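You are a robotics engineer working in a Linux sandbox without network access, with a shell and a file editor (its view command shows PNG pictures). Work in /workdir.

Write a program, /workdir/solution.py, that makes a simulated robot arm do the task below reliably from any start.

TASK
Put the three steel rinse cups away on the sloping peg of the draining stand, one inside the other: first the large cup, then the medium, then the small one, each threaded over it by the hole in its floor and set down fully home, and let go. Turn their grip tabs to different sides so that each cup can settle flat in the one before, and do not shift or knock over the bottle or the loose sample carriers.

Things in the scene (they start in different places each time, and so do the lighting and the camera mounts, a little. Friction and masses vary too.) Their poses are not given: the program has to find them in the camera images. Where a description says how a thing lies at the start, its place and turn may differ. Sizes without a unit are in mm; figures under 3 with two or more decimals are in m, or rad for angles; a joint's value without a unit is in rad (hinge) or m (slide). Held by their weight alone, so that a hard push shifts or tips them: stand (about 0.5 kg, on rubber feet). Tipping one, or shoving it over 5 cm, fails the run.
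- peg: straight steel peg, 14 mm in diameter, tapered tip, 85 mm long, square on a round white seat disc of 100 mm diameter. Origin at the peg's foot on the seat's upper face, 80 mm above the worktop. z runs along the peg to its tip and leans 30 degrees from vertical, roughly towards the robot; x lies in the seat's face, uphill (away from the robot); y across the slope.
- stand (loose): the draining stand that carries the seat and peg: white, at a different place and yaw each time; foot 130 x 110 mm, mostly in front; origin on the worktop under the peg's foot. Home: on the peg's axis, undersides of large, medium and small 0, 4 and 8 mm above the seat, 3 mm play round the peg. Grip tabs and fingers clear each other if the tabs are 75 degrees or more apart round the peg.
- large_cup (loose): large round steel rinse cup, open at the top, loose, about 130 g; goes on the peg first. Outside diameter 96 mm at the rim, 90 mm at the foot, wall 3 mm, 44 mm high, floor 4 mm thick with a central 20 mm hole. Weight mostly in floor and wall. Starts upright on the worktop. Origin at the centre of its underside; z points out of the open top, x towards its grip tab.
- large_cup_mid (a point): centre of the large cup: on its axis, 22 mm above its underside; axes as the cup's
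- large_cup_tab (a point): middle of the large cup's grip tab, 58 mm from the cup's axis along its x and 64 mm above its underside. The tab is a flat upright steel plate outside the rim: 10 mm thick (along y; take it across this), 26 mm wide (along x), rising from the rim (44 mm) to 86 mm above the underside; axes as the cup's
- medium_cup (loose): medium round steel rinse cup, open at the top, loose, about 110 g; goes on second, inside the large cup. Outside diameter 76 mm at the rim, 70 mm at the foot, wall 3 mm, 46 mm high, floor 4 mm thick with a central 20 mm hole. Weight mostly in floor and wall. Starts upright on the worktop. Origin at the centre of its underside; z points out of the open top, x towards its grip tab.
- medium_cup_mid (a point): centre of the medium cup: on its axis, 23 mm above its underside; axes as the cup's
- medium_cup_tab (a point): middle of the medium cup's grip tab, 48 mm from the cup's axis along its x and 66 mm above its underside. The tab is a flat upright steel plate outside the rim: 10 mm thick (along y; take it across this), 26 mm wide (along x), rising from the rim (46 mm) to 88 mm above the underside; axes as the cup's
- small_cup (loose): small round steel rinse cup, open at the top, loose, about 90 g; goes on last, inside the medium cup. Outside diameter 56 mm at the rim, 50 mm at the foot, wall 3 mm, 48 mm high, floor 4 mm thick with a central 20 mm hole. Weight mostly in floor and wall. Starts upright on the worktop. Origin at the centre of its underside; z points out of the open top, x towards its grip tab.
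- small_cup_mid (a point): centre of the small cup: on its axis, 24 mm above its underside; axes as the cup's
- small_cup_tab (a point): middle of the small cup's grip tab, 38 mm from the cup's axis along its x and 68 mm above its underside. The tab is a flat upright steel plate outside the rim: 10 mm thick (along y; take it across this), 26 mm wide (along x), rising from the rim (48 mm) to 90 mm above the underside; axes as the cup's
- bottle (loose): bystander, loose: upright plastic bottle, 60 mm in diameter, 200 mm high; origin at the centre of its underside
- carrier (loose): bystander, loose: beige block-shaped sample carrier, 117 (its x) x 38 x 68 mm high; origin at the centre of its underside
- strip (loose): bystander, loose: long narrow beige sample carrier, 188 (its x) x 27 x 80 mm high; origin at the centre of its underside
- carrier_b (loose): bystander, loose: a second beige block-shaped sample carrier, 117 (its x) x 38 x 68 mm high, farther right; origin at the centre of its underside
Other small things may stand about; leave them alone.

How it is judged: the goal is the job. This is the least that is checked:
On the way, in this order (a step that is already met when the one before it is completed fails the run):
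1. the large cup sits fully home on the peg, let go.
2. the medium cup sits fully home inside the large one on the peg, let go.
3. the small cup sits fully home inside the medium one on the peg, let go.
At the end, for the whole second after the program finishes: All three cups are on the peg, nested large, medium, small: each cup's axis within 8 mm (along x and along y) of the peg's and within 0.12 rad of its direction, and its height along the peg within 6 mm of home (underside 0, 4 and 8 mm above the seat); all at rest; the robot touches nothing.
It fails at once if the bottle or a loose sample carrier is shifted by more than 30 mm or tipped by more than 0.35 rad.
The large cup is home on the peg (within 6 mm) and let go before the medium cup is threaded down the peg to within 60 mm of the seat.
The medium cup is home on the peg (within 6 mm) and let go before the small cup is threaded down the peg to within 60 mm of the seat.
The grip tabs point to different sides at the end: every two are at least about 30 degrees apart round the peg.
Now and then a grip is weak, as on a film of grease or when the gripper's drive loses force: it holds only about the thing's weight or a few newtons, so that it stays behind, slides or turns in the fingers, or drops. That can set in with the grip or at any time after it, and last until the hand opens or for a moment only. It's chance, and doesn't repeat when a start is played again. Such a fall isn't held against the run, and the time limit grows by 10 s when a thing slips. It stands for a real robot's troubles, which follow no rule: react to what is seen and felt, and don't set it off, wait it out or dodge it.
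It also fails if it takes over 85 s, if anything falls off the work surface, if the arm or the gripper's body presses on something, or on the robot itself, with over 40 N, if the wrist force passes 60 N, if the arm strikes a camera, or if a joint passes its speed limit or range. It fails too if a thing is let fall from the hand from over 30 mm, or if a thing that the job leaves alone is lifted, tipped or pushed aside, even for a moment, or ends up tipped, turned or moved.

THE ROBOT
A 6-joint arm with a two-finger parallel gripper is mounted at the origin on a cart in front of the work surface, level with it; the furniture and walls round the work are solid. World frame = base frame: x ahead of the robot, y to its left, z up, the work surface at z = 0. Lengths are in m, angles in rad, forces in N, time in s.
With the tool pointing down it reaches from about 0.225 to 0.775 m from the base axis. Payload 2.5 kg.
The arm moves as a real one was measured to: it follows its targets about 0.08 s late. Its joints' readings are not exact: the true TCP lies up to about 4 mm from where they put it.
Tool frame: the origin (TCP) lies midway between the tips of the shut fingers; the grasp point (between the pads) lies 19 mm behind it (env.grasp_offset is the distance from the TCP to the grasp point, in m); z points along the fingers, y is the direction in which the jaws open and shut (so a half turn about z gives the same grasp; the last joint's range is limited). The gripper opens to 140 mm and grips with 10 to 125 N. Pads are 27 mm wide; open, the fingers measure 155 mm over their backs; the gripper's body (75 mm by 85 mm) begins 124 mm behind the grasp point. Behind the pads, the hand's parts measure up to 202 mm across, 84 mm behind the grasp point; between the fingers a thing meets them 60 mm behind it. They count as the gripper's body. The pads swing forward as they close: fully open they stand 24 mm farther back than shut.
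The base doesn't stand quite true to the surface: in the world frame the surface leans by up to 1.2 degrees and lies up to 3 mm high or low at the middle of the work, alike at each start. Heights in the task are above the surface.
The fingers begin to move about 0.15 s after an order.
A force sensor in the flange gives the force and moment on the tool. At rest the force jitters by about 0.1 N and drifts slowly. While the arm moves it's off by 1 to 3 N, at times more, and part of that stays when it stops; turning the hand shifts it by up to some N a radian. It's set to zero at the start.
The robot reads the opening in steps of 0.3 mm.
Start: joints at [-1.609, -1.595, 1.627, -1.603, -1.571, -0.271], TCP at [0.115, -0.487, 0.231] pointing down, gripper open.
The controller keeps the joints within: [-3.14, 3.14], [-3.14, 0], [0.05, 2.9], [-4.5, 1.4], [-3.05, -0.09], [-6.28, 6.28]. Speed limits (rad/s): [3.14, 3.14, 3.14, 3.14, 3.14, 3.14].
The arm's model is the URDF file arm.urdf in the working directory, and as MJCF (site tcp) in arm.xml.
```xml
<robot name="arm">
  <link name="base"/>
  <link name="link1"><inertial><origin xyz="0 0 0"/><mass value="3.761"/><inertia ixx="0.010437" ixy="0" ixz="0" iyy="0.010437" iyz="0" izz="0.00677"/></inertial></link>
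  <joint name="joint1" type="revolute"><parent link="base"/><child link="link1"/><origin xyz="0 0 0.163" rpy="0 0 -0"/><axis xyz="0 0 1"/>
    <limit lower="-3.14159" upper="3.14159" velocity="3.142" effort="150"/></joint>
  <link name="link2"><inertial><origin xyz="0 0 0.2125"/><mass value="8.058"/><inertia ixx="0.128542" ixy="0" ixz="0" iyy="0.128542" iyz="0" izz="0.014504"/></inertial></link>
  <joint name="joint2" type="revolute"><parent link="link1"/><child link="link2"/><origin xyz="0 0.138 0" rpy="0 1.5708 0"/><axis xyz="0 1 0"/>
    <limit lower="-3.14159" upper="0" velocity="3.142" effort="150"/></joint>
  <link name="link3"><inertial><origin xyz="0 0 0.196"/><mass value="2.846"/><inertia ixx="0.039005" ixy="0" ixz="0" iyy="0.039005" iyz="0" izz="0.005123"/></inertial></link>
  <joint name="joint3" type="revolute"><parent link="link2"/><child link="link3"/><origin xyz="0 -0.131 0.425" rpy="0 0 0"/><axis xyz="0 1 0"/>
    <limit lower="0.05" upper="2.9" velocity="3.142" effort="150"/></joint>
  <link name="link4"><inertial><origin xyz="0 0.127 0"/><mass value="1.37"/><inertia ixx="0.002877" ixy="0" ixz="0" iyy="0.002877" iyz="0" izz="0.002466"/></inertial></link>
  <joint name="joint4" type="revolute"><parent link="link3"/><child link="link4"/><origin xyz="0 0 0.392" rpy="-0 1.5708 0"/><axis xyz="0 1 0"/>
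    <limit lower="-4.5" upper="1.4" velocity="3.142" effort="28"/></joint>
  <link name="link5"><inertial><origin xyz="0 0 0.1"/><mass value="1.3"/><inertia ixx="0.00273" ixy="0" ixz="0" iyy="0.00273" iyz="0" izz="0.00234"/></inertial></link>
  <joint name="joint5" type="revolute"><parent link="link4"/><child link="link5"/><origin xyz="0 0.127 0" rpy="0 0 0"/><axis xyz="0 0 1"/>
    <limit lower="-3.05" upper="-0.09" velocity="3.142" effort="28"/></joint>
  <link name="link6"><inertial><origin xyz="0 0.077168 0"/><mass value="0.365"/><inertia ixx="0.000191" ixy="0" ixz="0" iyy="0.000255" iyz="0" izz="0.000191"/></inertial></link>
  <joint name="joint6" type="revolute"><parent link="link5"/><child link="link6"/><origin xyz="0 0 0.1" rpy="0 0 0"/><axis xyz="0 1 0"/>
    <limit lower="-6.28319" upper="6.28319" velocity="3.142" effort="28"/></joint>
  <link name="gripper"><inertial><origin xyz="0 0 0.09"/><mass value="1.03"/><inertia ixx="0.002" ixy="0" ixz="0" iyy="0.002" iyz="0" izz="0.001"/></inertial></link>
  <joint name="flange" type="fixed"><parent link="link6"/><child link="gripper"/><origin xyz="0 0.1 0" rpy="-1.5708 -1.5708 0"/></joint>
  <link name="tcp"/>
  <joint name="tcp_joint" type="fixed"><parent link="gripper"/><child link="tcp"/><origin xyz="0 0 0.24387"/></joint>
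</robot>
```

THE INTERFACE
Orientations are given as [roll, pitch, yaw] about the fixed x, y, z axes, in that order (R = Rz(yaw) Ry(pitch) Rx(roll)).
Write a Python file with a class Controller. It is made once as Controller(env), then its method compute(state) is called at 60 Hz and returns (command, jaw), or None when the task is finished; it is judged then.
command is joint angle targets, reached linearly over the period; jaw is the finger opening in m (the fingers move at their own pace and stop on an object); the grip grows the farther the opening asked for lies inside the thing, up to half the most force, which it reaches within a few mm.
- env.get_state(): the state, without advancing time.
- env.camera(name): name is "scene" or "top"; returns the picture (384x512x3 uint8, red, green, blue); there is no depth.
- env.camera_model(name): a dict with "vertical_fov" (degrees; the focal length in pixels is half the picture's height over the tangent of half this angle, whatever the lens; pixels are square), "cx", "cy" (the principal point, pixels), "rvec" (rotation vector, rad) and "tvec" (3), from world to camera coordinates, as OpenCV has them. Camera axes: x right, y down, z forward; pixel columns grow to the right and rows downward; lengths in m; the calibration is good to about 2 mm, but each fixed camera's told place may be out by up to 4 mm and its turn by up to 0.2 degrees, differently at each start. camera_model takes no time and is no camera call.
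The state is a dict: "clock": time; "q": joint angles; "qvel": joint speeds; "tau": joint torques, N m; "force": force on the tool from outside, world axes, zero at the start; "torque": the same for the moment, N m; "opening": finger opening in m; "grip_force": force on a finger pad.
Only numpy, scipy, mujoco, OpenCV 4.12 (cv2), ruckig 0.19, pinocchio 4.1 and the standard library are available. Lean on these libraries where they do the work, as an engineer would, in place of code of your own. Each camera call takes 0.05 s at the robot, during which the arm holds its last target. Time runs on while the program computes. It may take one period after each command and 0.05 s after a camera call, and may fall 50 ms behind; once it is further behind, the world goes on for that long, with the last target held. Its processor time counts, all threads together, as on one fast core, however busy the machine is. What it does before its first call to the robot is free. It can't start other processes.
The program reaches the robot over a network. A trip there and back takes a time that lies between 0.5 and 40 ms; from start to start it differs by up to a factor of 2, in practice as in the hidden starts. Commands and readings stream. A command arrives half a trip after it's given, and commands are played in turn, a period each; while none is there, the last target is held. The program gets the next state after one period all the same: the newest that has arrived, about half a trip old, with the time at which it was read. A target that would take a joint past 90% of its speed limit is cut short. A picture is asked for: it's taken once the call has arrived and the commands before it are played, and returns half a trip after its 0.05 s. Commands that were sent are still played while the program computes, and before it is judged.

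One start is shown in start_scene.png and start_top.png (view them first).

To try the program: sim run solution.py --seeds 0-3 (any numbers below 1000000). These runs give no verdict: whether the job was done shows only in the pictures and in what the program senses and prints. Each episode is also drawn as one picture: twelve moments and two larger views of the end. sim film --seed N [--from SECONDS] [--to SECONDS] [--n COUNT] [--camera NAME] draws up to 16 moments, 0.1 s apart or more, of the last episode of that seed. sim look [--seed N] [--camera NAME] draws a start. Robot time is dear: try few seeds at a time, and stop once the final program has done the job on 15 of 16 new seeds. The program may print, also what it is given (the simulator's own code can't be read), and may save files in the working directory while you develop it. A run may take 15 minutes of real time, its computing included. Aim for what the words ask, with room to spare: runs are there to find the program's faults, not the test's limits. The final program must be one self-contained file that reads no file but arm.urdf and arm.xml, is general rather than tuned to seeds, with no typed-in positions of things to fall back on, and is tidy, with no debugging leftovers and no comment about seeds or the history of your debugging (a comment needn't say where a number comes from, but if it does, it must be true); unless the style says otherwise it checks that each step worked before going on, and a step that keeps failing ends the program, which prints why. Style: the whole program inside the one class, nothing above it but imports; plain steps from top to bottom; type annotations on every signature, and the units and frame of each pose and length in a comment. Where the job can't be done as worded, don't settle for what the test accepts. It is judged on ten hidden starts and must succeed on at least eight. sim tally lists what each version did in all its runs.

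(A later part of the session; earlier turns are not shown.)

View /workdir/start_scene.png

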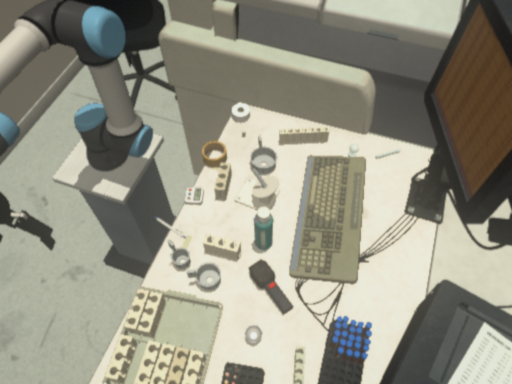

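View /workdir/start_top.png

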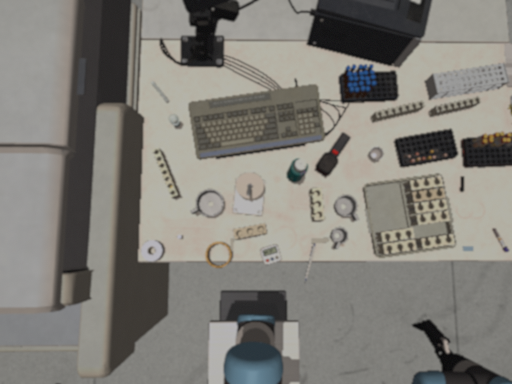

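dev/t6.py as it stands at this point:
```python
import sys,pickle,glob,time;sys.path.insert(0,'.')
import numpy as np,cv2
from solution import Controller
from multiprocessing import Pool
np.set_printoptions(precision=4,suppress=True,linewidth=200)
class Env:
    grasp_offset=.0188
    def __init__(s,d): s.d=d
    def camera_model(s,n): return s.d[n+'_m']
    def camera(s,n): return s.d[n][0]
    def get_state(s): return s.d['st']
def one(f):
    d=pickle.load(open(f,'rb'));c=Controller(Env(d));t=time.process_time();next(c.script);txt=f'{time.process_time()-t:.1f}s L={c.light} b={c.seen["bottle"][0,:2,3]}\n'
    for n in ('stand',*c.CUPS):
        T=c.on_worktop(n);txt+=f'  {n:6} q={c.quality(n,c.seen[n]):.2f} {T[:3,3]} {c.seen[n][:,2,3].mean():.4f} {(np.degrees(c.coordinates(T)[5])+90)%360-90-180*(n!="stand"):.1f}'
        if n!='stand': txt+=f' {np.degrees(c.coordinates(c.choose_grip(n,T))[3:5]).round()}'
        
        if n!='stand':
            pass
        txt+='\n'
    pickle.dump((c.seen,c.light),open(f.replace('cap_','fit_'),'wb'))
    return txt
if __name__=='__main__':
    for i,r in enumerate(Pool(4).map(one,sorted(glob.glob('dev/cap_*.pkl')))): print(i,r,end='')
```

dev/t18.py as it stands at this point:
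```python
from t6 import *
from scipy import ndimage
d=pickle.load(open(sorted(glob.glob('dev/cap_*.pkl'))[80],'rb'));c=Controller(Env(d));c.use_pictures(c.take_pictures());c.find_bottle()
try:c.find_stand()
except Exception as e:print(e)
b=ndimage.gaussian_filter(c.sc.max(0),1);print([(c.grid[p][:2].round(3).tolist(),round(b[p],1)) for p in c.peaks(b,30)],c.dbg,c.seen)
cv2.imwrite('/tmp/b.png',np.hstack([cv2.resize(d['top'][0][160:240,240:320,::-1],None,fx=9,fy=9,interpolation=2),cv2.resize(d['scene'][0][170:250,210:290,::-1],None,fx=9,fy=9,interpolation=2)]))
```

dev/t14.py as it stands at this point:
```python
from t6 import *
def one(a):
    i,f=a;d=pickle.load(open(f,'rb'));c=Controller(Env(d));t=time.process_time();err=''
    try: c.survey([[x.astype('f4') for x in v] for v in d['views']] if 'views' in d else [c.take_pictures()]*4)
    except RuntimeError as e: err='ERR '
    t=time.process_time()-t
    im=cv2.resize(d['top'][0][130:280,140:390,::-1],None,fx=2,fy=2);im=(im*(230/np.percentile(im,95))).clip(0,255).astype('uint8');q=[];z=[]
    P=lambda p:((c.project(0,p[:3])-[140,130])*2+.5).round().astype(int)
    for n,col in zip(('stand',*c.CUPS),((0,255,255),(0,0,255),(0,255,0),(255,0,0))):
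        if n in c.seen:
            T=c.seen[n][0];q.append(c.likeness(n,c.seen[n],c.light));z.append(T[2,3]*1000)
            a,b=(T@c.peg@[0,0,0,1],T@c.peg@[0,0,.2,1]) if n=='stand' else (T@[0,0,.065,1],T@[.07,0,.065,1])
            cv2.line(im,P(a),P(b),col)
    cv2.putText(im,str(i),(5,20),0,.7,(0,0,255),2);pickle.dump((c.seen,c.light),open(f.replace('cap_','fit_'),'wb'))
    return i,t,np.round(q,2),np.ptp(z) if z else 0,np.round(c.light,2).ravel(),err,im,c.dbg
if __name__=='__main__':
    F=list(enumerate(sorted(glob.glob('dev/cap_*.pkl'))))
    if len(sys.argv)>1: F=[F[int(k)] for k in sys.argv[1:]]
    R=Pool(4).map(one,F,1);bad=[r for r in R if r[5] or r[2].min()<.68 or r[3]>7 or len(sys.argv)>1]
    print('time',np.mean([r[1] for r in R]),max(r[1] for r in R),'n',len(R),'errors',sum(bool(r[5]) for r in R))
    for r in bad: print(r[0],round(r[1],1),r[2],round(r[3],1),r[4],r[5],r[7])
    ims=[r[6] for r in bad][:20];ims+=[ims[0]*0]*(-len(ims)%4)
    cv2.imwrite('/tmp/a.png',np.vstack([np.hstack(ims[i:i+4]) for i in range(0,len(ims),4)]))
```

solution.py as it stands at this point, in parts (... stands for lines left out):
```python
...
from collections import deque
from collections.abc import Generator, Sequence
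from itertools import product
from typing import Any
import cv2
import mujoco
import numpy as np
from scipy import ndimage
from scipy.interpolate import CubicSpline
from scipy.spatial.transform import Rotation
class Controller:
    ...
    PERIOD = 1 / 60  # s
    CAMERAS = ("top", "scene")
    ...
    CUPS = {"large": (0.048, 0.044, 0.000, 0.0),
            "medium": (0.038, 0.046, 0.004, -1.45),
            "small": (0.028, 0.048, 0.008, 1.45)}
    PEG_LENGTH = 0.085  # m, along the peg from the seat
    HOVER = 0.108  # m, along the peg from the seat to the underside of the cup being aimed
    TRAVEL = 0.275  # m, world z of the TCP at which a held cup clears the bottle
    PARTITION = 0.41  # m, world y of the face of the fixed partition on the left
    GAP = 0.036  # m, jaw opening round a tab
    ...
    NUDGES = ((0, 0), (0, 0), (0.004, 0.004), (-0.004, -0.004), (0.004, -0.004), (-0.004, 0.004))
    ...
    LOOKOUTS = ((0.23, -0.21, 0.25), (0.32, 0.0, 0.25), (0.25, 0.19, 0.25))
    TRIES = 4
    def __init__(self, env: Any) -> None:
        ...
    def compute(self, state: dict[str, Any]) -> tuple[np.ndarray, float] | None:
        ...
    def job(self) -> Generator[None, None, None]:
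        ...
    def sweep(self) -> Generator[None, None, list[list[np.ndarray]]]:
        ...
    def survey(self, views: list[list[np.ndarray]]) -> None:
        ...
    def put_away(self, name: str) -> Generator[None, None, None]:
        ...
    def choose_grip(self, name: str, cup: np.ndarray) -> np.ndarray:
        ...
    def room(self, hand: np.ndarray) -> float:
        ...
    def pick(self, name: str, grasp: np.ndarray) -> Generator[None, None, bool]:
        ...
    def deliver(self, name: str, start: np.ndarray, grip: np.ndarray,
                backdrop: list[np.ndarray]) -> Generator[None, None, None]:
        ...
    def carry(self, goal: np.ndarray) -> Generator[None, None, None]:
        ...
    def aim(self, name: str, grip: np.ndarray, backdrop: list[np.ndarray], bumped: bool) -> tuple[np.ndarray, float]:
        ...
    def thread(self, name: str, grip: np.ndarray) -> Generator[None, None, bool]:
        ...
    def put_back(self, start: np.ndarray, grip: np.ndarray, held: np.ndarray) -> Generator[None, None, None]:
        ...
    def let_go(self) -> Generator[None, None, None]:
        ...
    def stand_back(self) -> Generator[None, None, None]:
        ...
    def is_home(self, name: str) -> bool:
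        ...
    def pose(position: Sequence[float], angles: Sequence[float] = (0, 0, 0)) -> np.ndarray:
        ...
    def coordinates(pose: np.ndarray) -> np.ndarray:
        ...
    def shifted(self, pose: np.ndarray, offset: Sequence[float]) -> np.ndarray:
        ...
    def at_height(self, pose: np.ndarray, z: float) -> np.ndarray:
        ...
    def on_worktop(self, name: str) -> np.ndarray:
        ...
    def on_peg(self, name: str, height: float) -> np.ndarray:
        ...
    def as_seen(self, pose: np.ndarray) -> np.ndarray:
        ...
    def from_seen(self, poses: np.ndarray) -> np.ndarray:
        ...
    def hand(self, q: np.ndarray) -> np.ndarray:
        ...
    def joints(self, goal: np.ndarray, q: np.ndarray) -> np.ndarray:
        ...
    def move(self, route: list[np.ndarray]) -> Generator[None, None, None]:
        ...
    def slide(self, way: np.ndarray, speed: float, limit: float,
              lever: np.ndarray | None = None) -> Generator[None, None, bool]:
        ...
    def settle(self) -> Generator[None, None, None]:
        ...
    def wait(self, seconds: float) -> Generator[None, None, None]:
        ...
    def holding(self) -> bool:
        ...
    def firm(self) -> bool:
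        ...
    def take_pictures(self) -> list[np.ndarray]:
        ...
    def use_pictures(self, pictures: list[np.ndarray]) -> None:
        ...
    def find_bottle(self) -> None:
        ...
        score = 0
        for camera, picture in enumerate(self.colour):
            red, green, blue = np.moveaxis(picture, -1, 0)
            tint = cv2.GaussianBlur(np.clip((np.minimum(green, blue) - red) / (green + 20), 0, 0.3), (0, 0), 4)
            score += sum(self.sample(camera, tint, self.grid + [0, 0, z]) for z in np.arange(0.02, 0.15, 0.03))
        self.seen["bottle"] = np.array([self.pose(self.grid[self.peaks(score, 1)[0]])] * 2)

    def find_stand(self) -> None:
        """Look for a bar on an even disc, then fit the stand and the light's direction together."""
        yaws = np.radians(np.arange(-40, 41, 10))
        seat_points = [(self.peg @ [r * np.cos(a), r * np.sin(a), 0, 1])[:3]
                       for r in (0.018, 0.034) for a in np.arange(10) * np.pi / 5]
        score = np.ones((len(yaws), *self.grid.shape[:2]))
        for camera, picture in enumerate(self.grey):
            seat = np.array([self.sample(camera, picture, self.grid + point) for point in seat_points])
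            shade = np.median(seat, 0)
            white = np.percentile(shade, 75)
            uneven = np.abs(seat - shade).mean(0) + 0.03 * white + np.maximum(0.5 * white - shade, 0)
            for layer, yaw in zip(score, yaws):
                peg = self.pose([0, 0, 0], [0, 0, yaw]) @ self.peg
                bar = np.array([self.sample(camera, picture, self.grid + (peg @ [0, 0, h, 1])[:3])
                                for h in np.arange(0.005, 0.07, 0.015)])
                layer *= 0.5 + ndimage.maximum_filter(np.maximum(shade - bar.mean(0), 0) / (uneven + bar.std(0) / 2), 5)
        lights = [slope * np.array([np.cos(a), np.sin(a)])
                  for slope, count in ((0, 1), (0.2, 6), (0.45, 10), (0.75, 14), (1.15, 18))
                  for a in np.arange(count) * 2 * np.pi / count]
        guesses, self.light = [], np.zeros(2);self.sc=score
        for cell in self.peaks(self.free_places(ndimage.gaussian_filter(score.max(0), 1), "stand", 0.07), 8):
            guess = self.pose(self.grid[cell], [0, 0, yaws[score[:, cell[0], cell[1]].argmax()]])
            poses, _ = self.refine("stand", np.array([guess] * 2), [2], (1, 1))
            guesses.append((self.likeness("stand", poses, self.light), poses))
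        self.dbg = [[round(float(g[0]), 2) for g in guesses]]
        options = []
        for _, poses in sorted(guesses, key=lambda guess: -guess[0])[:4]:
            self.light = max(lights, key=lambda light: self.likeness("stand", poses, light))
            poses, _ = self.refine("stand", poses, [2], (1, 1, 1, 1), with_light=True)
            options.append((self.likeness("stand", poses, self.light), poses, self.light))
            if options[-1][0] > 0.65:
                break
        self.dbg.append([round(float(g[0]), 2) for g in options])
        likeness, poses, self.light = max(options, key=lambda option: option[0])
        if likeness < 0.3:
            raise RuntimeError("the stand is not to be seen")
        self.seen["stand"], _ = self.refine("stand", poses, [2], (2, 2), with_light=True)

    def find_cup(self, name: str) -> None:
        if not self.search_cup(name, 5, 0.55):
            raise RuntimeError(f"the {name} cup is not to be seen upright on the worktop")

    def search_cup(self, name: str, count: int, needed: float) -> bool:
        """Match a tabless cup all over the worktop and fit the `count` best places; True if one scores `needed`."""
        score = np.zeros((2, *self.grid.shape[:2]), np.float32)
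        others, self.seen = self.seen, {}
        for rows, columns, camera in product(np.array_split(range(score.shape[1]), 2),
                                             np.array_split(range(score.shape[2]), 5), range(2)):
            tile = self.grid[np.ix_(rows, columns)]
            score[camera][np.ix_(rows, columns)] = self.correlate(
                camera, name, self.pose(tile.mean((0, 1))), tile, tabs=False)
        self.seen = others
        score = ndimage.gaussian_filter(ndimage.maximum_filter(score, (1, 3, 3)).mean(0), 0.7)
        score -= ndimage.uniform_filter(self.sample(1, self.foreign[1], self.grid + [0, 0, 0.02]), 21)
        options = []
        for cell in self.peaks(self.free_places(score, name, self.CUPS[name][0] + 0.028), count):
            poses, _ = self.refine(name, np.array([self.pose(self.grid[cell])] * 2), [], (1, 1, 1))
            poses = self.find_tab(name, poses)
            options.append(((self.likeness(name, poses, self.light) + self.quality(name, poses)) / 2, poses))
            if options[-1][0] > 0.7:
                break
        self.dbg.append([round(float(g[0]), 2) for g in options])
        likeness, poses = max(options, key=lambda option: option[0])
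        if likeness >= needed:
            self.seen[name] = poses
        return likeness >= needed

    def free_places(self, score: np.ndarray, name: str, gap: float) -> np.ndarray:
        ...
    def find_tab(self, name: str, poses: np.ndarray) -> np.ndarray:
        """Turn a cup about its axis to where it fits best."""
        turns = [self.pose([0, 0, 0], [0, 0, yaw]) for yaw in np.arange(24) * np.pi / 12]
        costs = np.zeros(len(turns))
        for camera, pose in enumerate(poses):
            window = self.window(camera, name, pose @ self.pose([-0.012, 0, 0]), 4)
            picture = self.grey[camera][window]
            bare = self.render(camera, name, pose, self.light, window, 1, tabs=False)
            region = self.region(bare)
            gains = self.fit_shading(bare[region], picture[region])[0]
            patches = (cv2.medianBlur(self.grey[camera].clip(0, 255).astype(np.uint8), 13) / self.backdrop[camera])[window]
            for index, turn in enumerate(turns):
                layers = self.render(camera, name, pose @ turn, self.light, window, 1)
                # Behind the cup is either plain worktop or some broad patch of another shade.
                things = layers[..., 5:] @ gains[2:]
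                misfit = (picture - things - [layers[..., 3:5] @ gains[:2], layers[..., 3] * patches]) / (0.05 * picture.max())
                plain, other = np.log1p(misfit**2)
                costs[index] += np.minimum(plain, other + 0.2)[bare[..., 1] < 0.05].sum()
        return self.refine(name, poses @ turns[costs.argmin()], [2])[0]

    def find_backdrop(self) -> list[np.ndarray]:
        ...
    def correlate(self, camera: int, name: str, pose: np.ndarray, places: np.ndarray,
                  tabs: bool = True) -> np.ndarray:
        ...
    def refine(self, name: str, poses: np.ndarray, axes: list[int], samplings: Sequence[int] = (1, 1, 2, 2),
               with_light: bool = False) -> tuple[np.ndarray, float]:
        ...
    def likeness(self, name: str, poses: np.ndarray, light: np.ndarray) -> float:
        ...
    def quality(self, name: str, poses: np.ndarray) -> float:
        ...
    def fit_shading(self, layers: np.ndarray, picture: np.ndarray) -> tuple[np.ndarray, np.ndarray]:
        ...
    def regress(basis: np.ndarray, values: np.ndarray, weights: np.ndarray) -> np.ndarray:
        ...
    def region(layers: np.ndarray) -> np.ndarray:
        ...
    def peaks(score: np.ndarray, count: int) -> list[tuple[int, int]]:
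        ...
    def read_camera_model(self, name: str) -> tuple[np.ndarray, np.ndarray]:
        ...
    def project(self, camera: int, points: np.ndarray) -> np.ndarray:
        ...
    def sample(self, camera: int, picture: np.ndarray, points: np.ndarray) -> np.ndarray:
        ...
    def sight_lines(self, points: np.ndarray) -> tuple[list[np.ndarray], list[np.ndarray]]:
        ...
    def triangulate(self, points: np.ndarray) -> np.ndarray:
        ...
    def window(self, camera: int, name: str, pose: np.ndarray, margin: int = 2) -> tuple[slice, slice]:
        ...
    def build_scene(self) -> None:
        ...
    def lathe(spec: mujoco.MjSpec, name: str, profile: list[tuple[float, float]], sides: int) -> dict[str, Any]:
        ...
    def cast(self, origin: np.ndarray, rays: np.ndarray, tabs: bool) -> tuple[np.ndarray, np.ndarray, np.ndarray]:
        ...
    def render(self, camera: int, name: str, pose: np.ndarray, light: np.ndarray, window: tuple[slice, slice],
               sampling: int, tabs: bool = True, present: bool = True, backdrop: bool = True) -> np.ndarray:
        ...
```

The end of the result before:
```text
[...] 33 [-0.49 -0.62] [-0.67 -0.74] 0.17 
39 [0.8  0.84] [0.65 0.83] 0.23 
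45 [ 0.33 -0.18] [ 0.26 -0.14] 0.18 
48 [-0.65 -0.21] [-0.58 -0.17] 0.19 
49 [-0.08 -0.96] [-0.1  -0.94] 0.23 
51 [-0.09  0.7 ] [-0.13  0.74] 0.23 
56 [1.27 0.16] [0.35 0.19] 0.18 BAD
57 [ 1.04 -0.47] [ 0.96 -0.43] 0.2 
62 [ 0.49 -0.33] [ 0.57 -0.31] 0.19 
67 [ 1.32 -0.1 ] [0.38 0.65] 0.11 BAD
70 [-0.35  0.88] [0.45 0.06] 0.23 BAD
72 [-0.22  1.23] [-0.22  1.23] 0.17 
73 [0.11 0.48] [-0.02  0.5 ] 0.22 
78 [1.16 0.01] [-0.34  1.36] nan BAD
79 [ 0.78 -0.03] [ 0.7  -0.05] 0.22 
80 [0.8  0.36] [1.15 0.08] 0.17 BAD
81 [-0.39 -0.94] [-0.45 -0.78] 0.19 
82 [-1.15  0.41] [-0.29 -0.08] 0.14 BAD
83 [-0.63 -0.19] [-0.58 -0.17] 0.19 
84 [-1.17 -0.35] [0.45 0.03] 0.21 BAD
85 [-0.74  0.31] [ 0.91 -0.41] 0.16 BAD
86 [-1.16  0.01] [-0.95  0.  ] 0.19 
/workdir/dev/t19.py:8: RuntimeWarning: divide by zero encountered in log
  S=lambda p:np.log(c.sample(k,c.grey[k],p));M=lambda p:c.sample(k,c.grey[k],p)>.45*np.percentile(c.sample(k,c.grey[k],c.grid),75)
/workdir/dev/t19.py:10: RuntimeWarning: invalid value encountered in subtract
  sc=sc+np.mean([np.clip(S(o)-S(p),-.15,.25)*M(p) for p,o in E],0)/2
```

```bash
cd /workdir; python - <<'E'
s=open('solution.py').read()
def between(a,b,new):
    global s
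    i=s.index(a);j=s.index(b,i);s=s[:i]+new+s[j:]
def rep(a,b):
    global s
    assert a in s,a
    s=s.replace(a,b)
rep('''            options.append(((self.likeness(name, poses, self.light) + self.quality(name, poses)) / 2, poses))
''','''            # On the worktop it is level with the stand, and the cameras differ about both alike (m).
            top, scene = (poses - self.seen["stand"])[:, :3, 3]
            astray = max(np.linalg.norm([*(top - scene), top[2]]) - 0.007, 0)
            options.append(((self.likeness(name, poses, self.light) + self.quality(name, poses)) / 2 - 15 * astray, poses))
''')
open('solution.py','w').write(s)
E
cat > dev/t20.py <<'E'
from t6 import *
from scipy import ndimage
F=sorted(glob.glob('dev/cap_*.pkl'))
def one(i):
    f=F[i];d=pickle.load(open(f,'rb'));c=Controller(Env(d));c.use_pictures(list(np.max(d['views'],0).astype('f4')) if 'views' in d else c.take_pictures());c.find_bottle()
    p=pickle.load(open(f.replace('cap_','fit_'),'rb'))[0]['stand'][0,:3,3] if i!=80 else np.array([.59,-.06,0])
    yaws=np.radians(np.arange(-40,41,10));S={k:1 for k in 'ABCD'};self=c
    sp=[(c.peg@[r*np.cos(a),r*np.sin(a),0,1])[:3] for r in (.018,.034) for a in np.arange(10)*np.pi/5]
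    for k in (0,1):
        col=c.colour[k];g=c.grey[k];seat=np.array([c.sample(k,g,c.grid+x) for x in sp]);sh=np.median(seat,0);w=np.percentile(sh,75);un=np.abs(seat-sh).mean(0)+.03*w+np.maximum(.5*w-sh,0)
        ch=np.log(cv2.GaussianBlur(col,(0,0),.7)+5);ch=(ch-ch.mean(-1,keepdims=True)).astype('f4');cs=np.array([c.sample(k,ch,c.grid+x) for x in sp[:10]]);cm=cs.mean(0);cu=np.linalg.norm(cs-cm,axis=-1).mean(0)+.01
        o={x:[] for x in S}
        for y in yaws:
            T=c.pose([0,0,0],[0,0,y])@c.peg;P=[(T@[0,0,h,1])[:3] for h in np.arange(.005,.07,.015)]
            bar=np.array([c.sample(k,g,c.grid+x) for x in P]);cb=np.array([c.sample(k,ch,c.grid+x) for x in P])
            A=np.maximum(sh-bar.mean(0),0)/(un+bar.std(0)/2);C=np.linalg.norm(cb.mean(0)-cm,axis=-1)/(cu+np.linalg.norm(cb.std(0),axis=-1))
            n=np.cross(T[:3,2],c.cameras[k][1]-[.6,0,.1]);n*=.013/np.linalg.norm(n)
            l,r=[np.array([c.sample(k,g,c.grid+x+s*n) for x in P]) for s in (1,-1)]
            Bq=np.clip((np.minimum(l,r)-bar)/w,-.1,.2);B=np.maximum(Bq.mean(0),0)/(.05+Bq.std(0)+un/w/2)
            for x,v in zip('ABCD',(A,A+C,A+2*B,A+C+2*B)): o[x].append(.5+ndimage.maximum_filter(v,5))
        for x in S: S[x]=S[x]*np.array(o[x])
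    R=[]
    for x in S:
        b=c.free_places(ndimage.gaussian_filter(S[x].max(0),1),'stand',.07);D=[np.linalg.norm((c.grid[q]-p)[:2]) for q in c.peaks(b,40)];R.append(next((j for j,e in enumerate(D) if e<.02),99))
    return i,R
R=Pool(4).map(one,[i for i in range(len(F)) if i not in (23,27,48,67,70)])
for r in R:
    if max(r[1])>1: print(r)
E
OMP_NUM_THREADS=1 python dev/t20.py
```

```text
(56, [2, 0, 1, 1])
(80, [99, 1, 2, 1])
(84, [2, 0, 4, 0])
```

```bash
cd /workdir; python - <<'E'
s=open('solution.py').read()
def between(a,b,new):
    global s
    i=s.index(a);j=s.index(b,i);s=s[:i]+new+s[j:]
between('    def find_stand(','    def find_cup(','''    def find_stand(self) -> None:
        """Fit the stand and the light's direction together, starting from the likeliest pegs."""
        lights = [slope * np.array([np.cos(a), np.sin(a)])
                  for slope, count in ((0, 1), (0.2, 6), (0.45, 10), (0.75, 14), (1.15, 18))
                  for a in np.arange(count) * 2 * np.pi / count]
        options = []
        for guess in self.guess_stands():
            self.light = np.zeros(2)
            poses, _ = self.refine("stand", np.array([guess] * 2), [2], (1, 1))
            self.light = max(lights, key=lambda light: self.likeness("stand", poses, light))
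            poses, _ = self.refine("stand", poses, [2], (1, 1, 1, 1), with_light=True)
            options.append((self.likeness("stand", poses, self.light), poses, self.light))
            if options[-1][0] > 0.65:
                break
        self.dbg = [[round(float(g[0]), 2) for g in options]]
        likeness, poses, self.light = max(options, key=lambda option: option[0])
        if likeness < 0.4:
            raise RuntimeError("the stand is not to be seen")
        self.seen["stand"], _ = self.refine("stand", poses, [2], (2, 2), with_light=True)

    def guess_stands(self) -> list[np.ndarray]:
        """World poses of the stand at which both pictures show a darker or other-coloured bar on an even disc."""
        yaws = np.radians(np.arange(-40, 41, 10))
        # Points on the seat and on the peg's axis, m in the stand's frame.
        on_seat = [self.peg @ [r * np.cos(a), r * np.sin(a), 0, 1] for r in (0.018, 0.034) for a in np.arange(10) * np.pi / 5]
        on_peg = [self.peg @ [0, 0, height, 1] for height in np.arange(0.005, 0.07, 0.015)]
        score = np.ones((len(yaws), *self.grid.shape[:2]))
        for camera, grey in enumerate(self.grey):
            hue = np.log(cv2.GaussianBlur(self.colour[camera], (0, 0), 0.7) + 5)
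            picture = np.dstack([grey, hue - hue.mean(-1, keepdims=True)])
            seat = np.array([self.sample(camera, picture, self.grid + point[:3]) for point in on_seat])
            shade, tint = np.median(seat[..., 0], 0), seat[:10, ..., 1:].mean(0)
            white = np.percentile(shade, 75)
            shade_spread = np.abs(seat[..., 0] - shade).mean(0) + 0.03 * white + np.maximum(0.5 * white - shade, 0)
            tint_spread = np.linalg.norm(seat[:10, ..., 1:] - tint, axis=-1).mean(0) + 0.01
            for layer, yaw in zip(score, yaws):
                turn = self.pose([0, 0, 0], [0, 0, yaw])
                bar = np.array([self.sample(camera, picture, self.grid + (turn @ point)[:3]) for point in on_peg])
                mean, spread = bar.mean(0), bar.std(0)
                darker = np.maximum(shade - mean[..., 0], 0) / (shade_spread + spread[..., 0] / 2)
                other = np.linalg.norm(mean[..., 1:] - tint, axis=-1) / (tint_spread + np.linalg.norm(spread[..., 1:], axis=-1))
                layer *= 0.5 + ndimage.maximum_filter(darker + other, 5)
        cells = self.peaks(self.free_places(ndimage.gaussian_filter(score.max(0), 1), "stand", 0.07), 4)
        return [self.pose(self.grid[cell], [0, 0, yaws[score[:, cell[0], cell[1]].argmax()]]) for cell in cells]

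''')
open('solution.py','w').write(s)
E
sed -i 's/    if len(sys.argv)>1: F=/    F=F if len(sys.argv)>1 else [f for f in F if f[0] not in (23,27,48,67,70)]\n    if len(sys.argv)>1: F=/; s/<.68/<.75/' dev/t14.py; OMP_NUM_THREADS=1 python dev/t14.py
```

View /tmp/a.png

```text
time 6.15611281804878 20.071216234000005 n 82 errors 0
6 5.4 [0.73 0.89 0.88 0.84] 5.1 [0.06 0.03]  [[0.72], [0.87], [0.84], [0.79]]
26 6.4 [0.71 0.88 0.88 0.92] 3.3 [0.34 0.93]  [[0.71], [0.86], [0.83], [0.9]]
29 6.8 [0.83 0.72 0.86 0.84] 1.7 [-0.    0.06]  [[0.81], [0.71], [0.85], [0.82], [0.71]]
30 6.0 [0.7  0.81 0.88 0.82] 2.4 [0.07 0.14]  [[0.7], [0.8], [0.86], [0.8]]
57 7.7 [0.7  0.83 0.73 0.78] 2.3 [ 1.04 -0.47]  [[0.71], [0.8], [0.5], [0.74], [0.5, 0.75], [0.74]]
62 7.7 [0.91 0.9  0.92 0.56] 5.8 [ 0.49 -0.33]  [[0.89], [0.88], [0.91], [0.59], [0.59, 0.24, 0.43, 0.43, 0.15]]
68 6.8 [0.82 0.74 0.87 0.87] 3.9 [-0.04  0.03]  [[0.82], [0.74], [0.85], [0.84], [0.74]]
80 20.1 [0.82 0.78 0.7  0.88] 1.8 [1.13 0.12]  [[0.16, 0.8], [0.65], [0.67], [0.84], [0.65, 0.38, 0.38, 0.3, -1.32], [0.67, 0.42, 0.17, 0.45, 0.15]]
81 10.2 [0.86 0.9  0.9  0.61] 6.9 [-0.39 -0.94]  [[0.86], [0.89], [0.89], [0.6], [0.6, 0.47, 0.47, 0.51, 0.27]]
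82 6.6 [0.72 0.81 0.77 0.93] 2.0 [-1.15  0.41]  [[0.71], [0.8], [0.76], [0.91]]
84 10.0 [0.56 0.82 0.88 0.92] 6.0 [-1.17 -0.35]  [[0.55, 0.39, 0.38, 0.33], [0.8], [0.86], [0.9]]
85 11.9 [0.87 0.67 0.91 0.79] 3.4 [-0.78  0.3 ]  [[0.86], [0.66], [0.88], [0.76], [0.66, 0.32, 0.37, 0.45, 0.31]]
86 10.5 [0.52 0.91 0.86 0.85] 5.9 [-1.16  0.  ]  [[0.52, 0.3, 0.51, 0.29], [0.9], [0.86], [0.83]]
```

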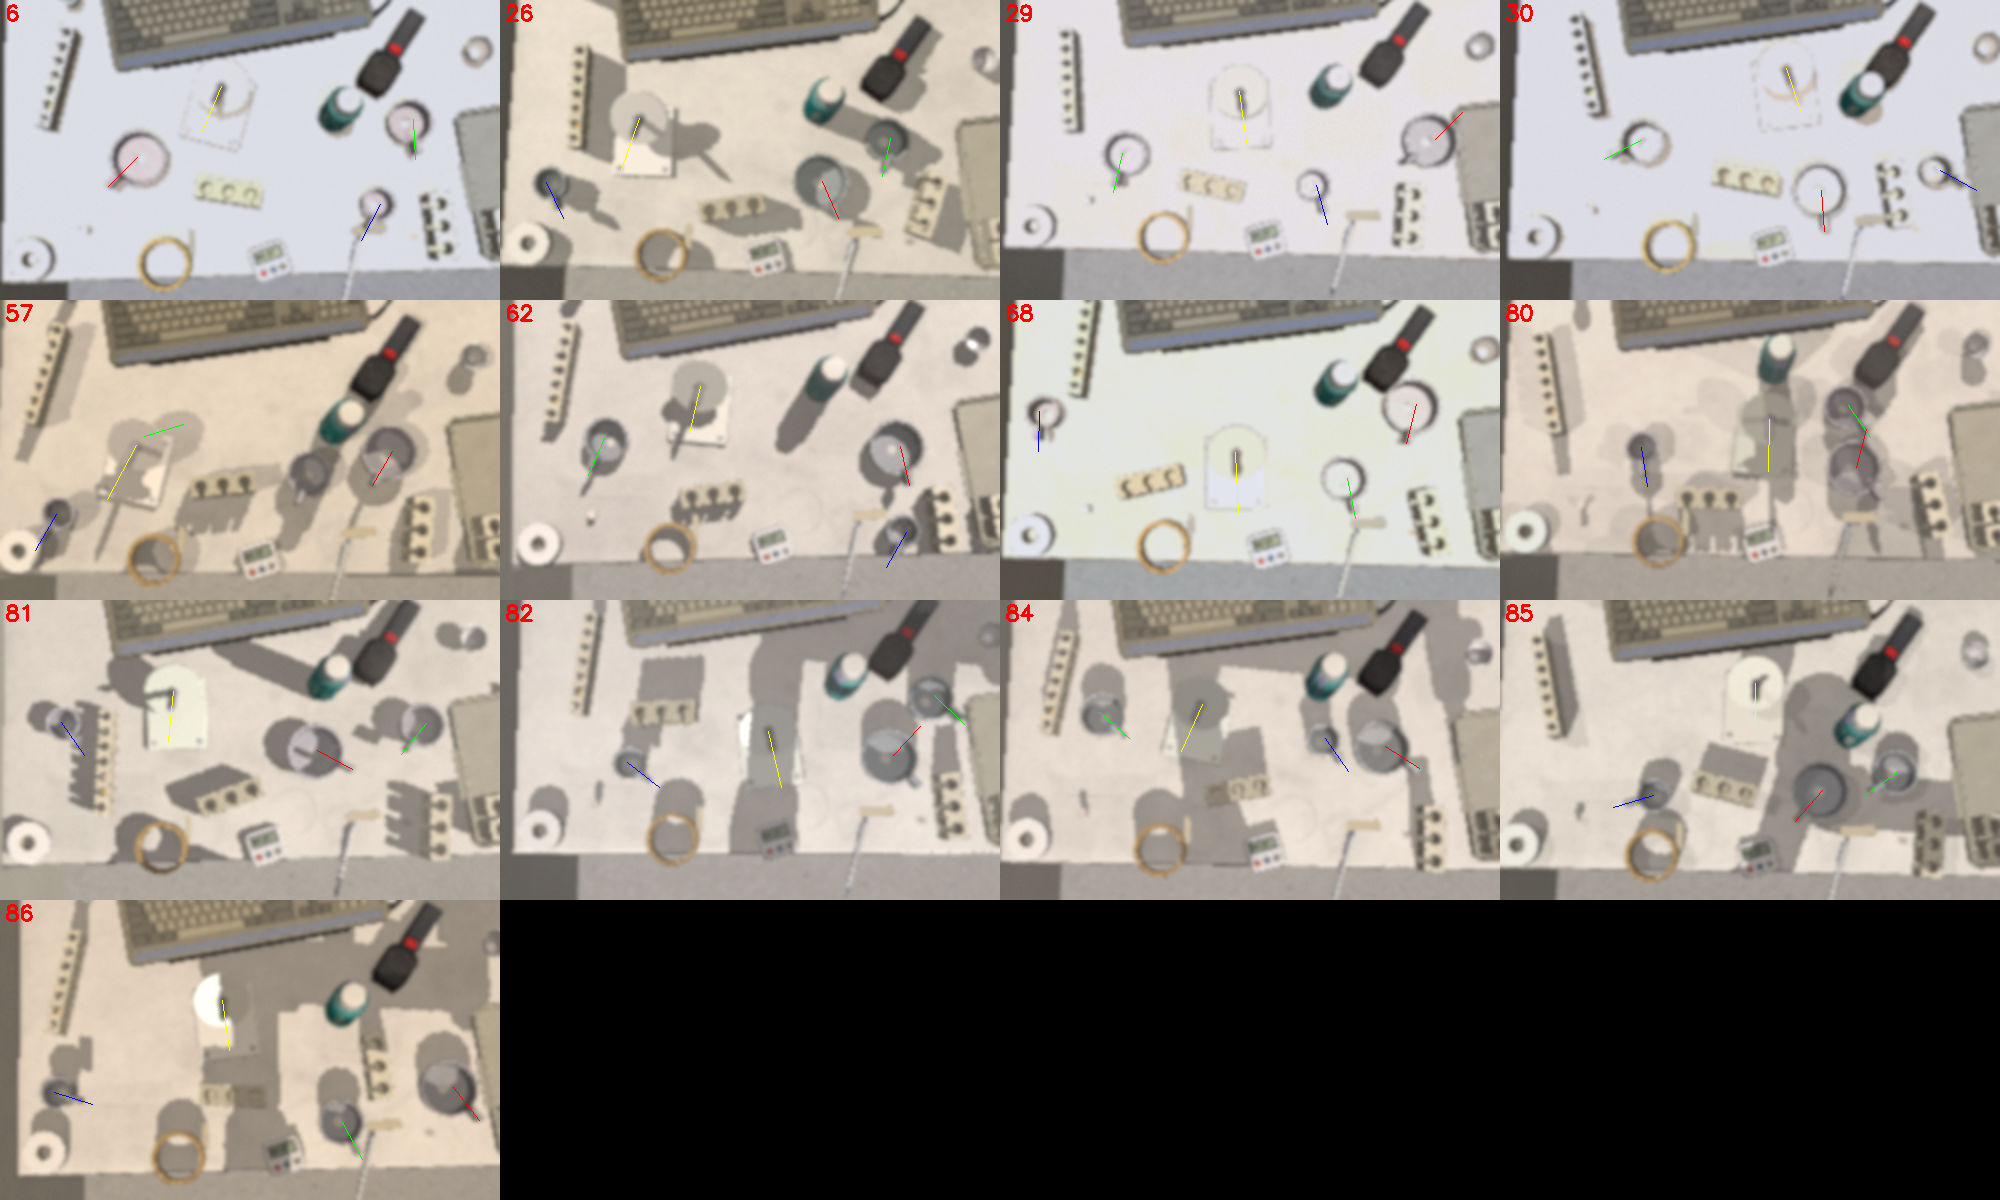

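```bash
cd /workdir; cat > dev/t21.py <<'E'
from t6 import *
import solution,inspect
F=sorted(glob.glob('dev/cap_*.pkl'))
for i,f in enumerate(F):
    if i in (23,27,48,67,70): continue
    seen,L=pickle.load(open(f.replace('cap_','fit_'),'rb'))
    y={n:round(np.degrees(np.arctan2(-T[0,1,0],-T[0,0,0]))) for n,T in seen.items() if n in Controller.CUPS}
    if max(map(abs,y.values()))>68: print(i,y)
src=open('solution.py').read().replace("        return self.refine(name, poses @ turns","        print(np.round(costs-costs.min()).astype(int))\n        return self.refine(name, poses @ turns");ns={};exec(src,ns);o=[]
for i,n in ((29,'large'),(80,'large'),(82,'large'),(57,'medium')):
    f=F[i];d=pickle.load(open(f,'rb'));c=ns['Controller'](Env(d));c.use_pictures(list(np.max(d['views'],0).astype('f4')) if 'views' in d else c.take_pictures())
    c.seen,c.light=pickle.load(open(f.replace('cap_','fit_'),'rb'));c.dbg=[];del c.seen[n];c.search_cup(n,1,0);print(i,c.seen[n][0,:3,3],c.seen['stand'][0,:3,3],c.dbg);row=[]
    for k in (0,1):
        T=c.seen[n][k];w=c.window(k,n,T,10);A=c.render(k,n,T,c.light,w,3);m=c.region(A);gn=c.fit_shading(A[m],c.grey[k][w][m])[0]
        row+=[cv2.resize(x,(300,300),interpolation=0) for x in (c.grey[k][w],A[...,3:]@gn,c.backdrop[k][w]*255)]
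    o.append(np.hstack(row))
cv2.imwrite('/tmp/a.png',np.vstack(o).clip(0,255).astype('uint8'))
E
python dev/t21.py
```

View /tmp/a.png

```text
20 {'large': -177, 'medium': 12, 'small': 15}
29 {'medium': -12, 'small': 17, 'large': 136}
56 {'large': -33, 'medium': 20, 'small': -70}
57 {'large': -31, 'medium': -72, 'small': -29}
80 {'small': 11, 'large': 165, 'medium': 35}
82 {'large': 137, 'medium': 45, 'small': 53}
85 {'medium': -54, 'small': -71, 'large': -41}
86 {'large': 36, 'medium': 26, 'small': 71}
[378 381 406 441 432 444 354 316 106 116 325 299 328 482 539 434 272 176  89  32  33   0 247 338]
29 [ 0.5771 -0.3527  0.0016] [ 0.6516 -0.0028  0.0016] [[0.71]]
[139 370 489 437 424 364 298 253 239 255 324 323 281 155   0  13 104 129 160 143 161 188 173   1]
80 [ 0.5189 -0.2242 -0.0031] [ 0.6004 -0.0683 -0.0039] [[0.73]]
[ 47 161 250 258 269 293 301 288 369 470 527 467 289 220  35  84 402 352 279 151  53   0  37  61]
82 [ 0.5303 -0.2572  0.0056] [ 0.5709 -0.0405  0.0039] [[0.8]]
[239 220 223 235 247 216 107   0  52 106  66  70  95  86 107 125 125 115 105 106 103 110 147 206]
57 [0.6182 0.0719 0.0021] [0.5793 0.1503 0.0015] [[0.75]]
```

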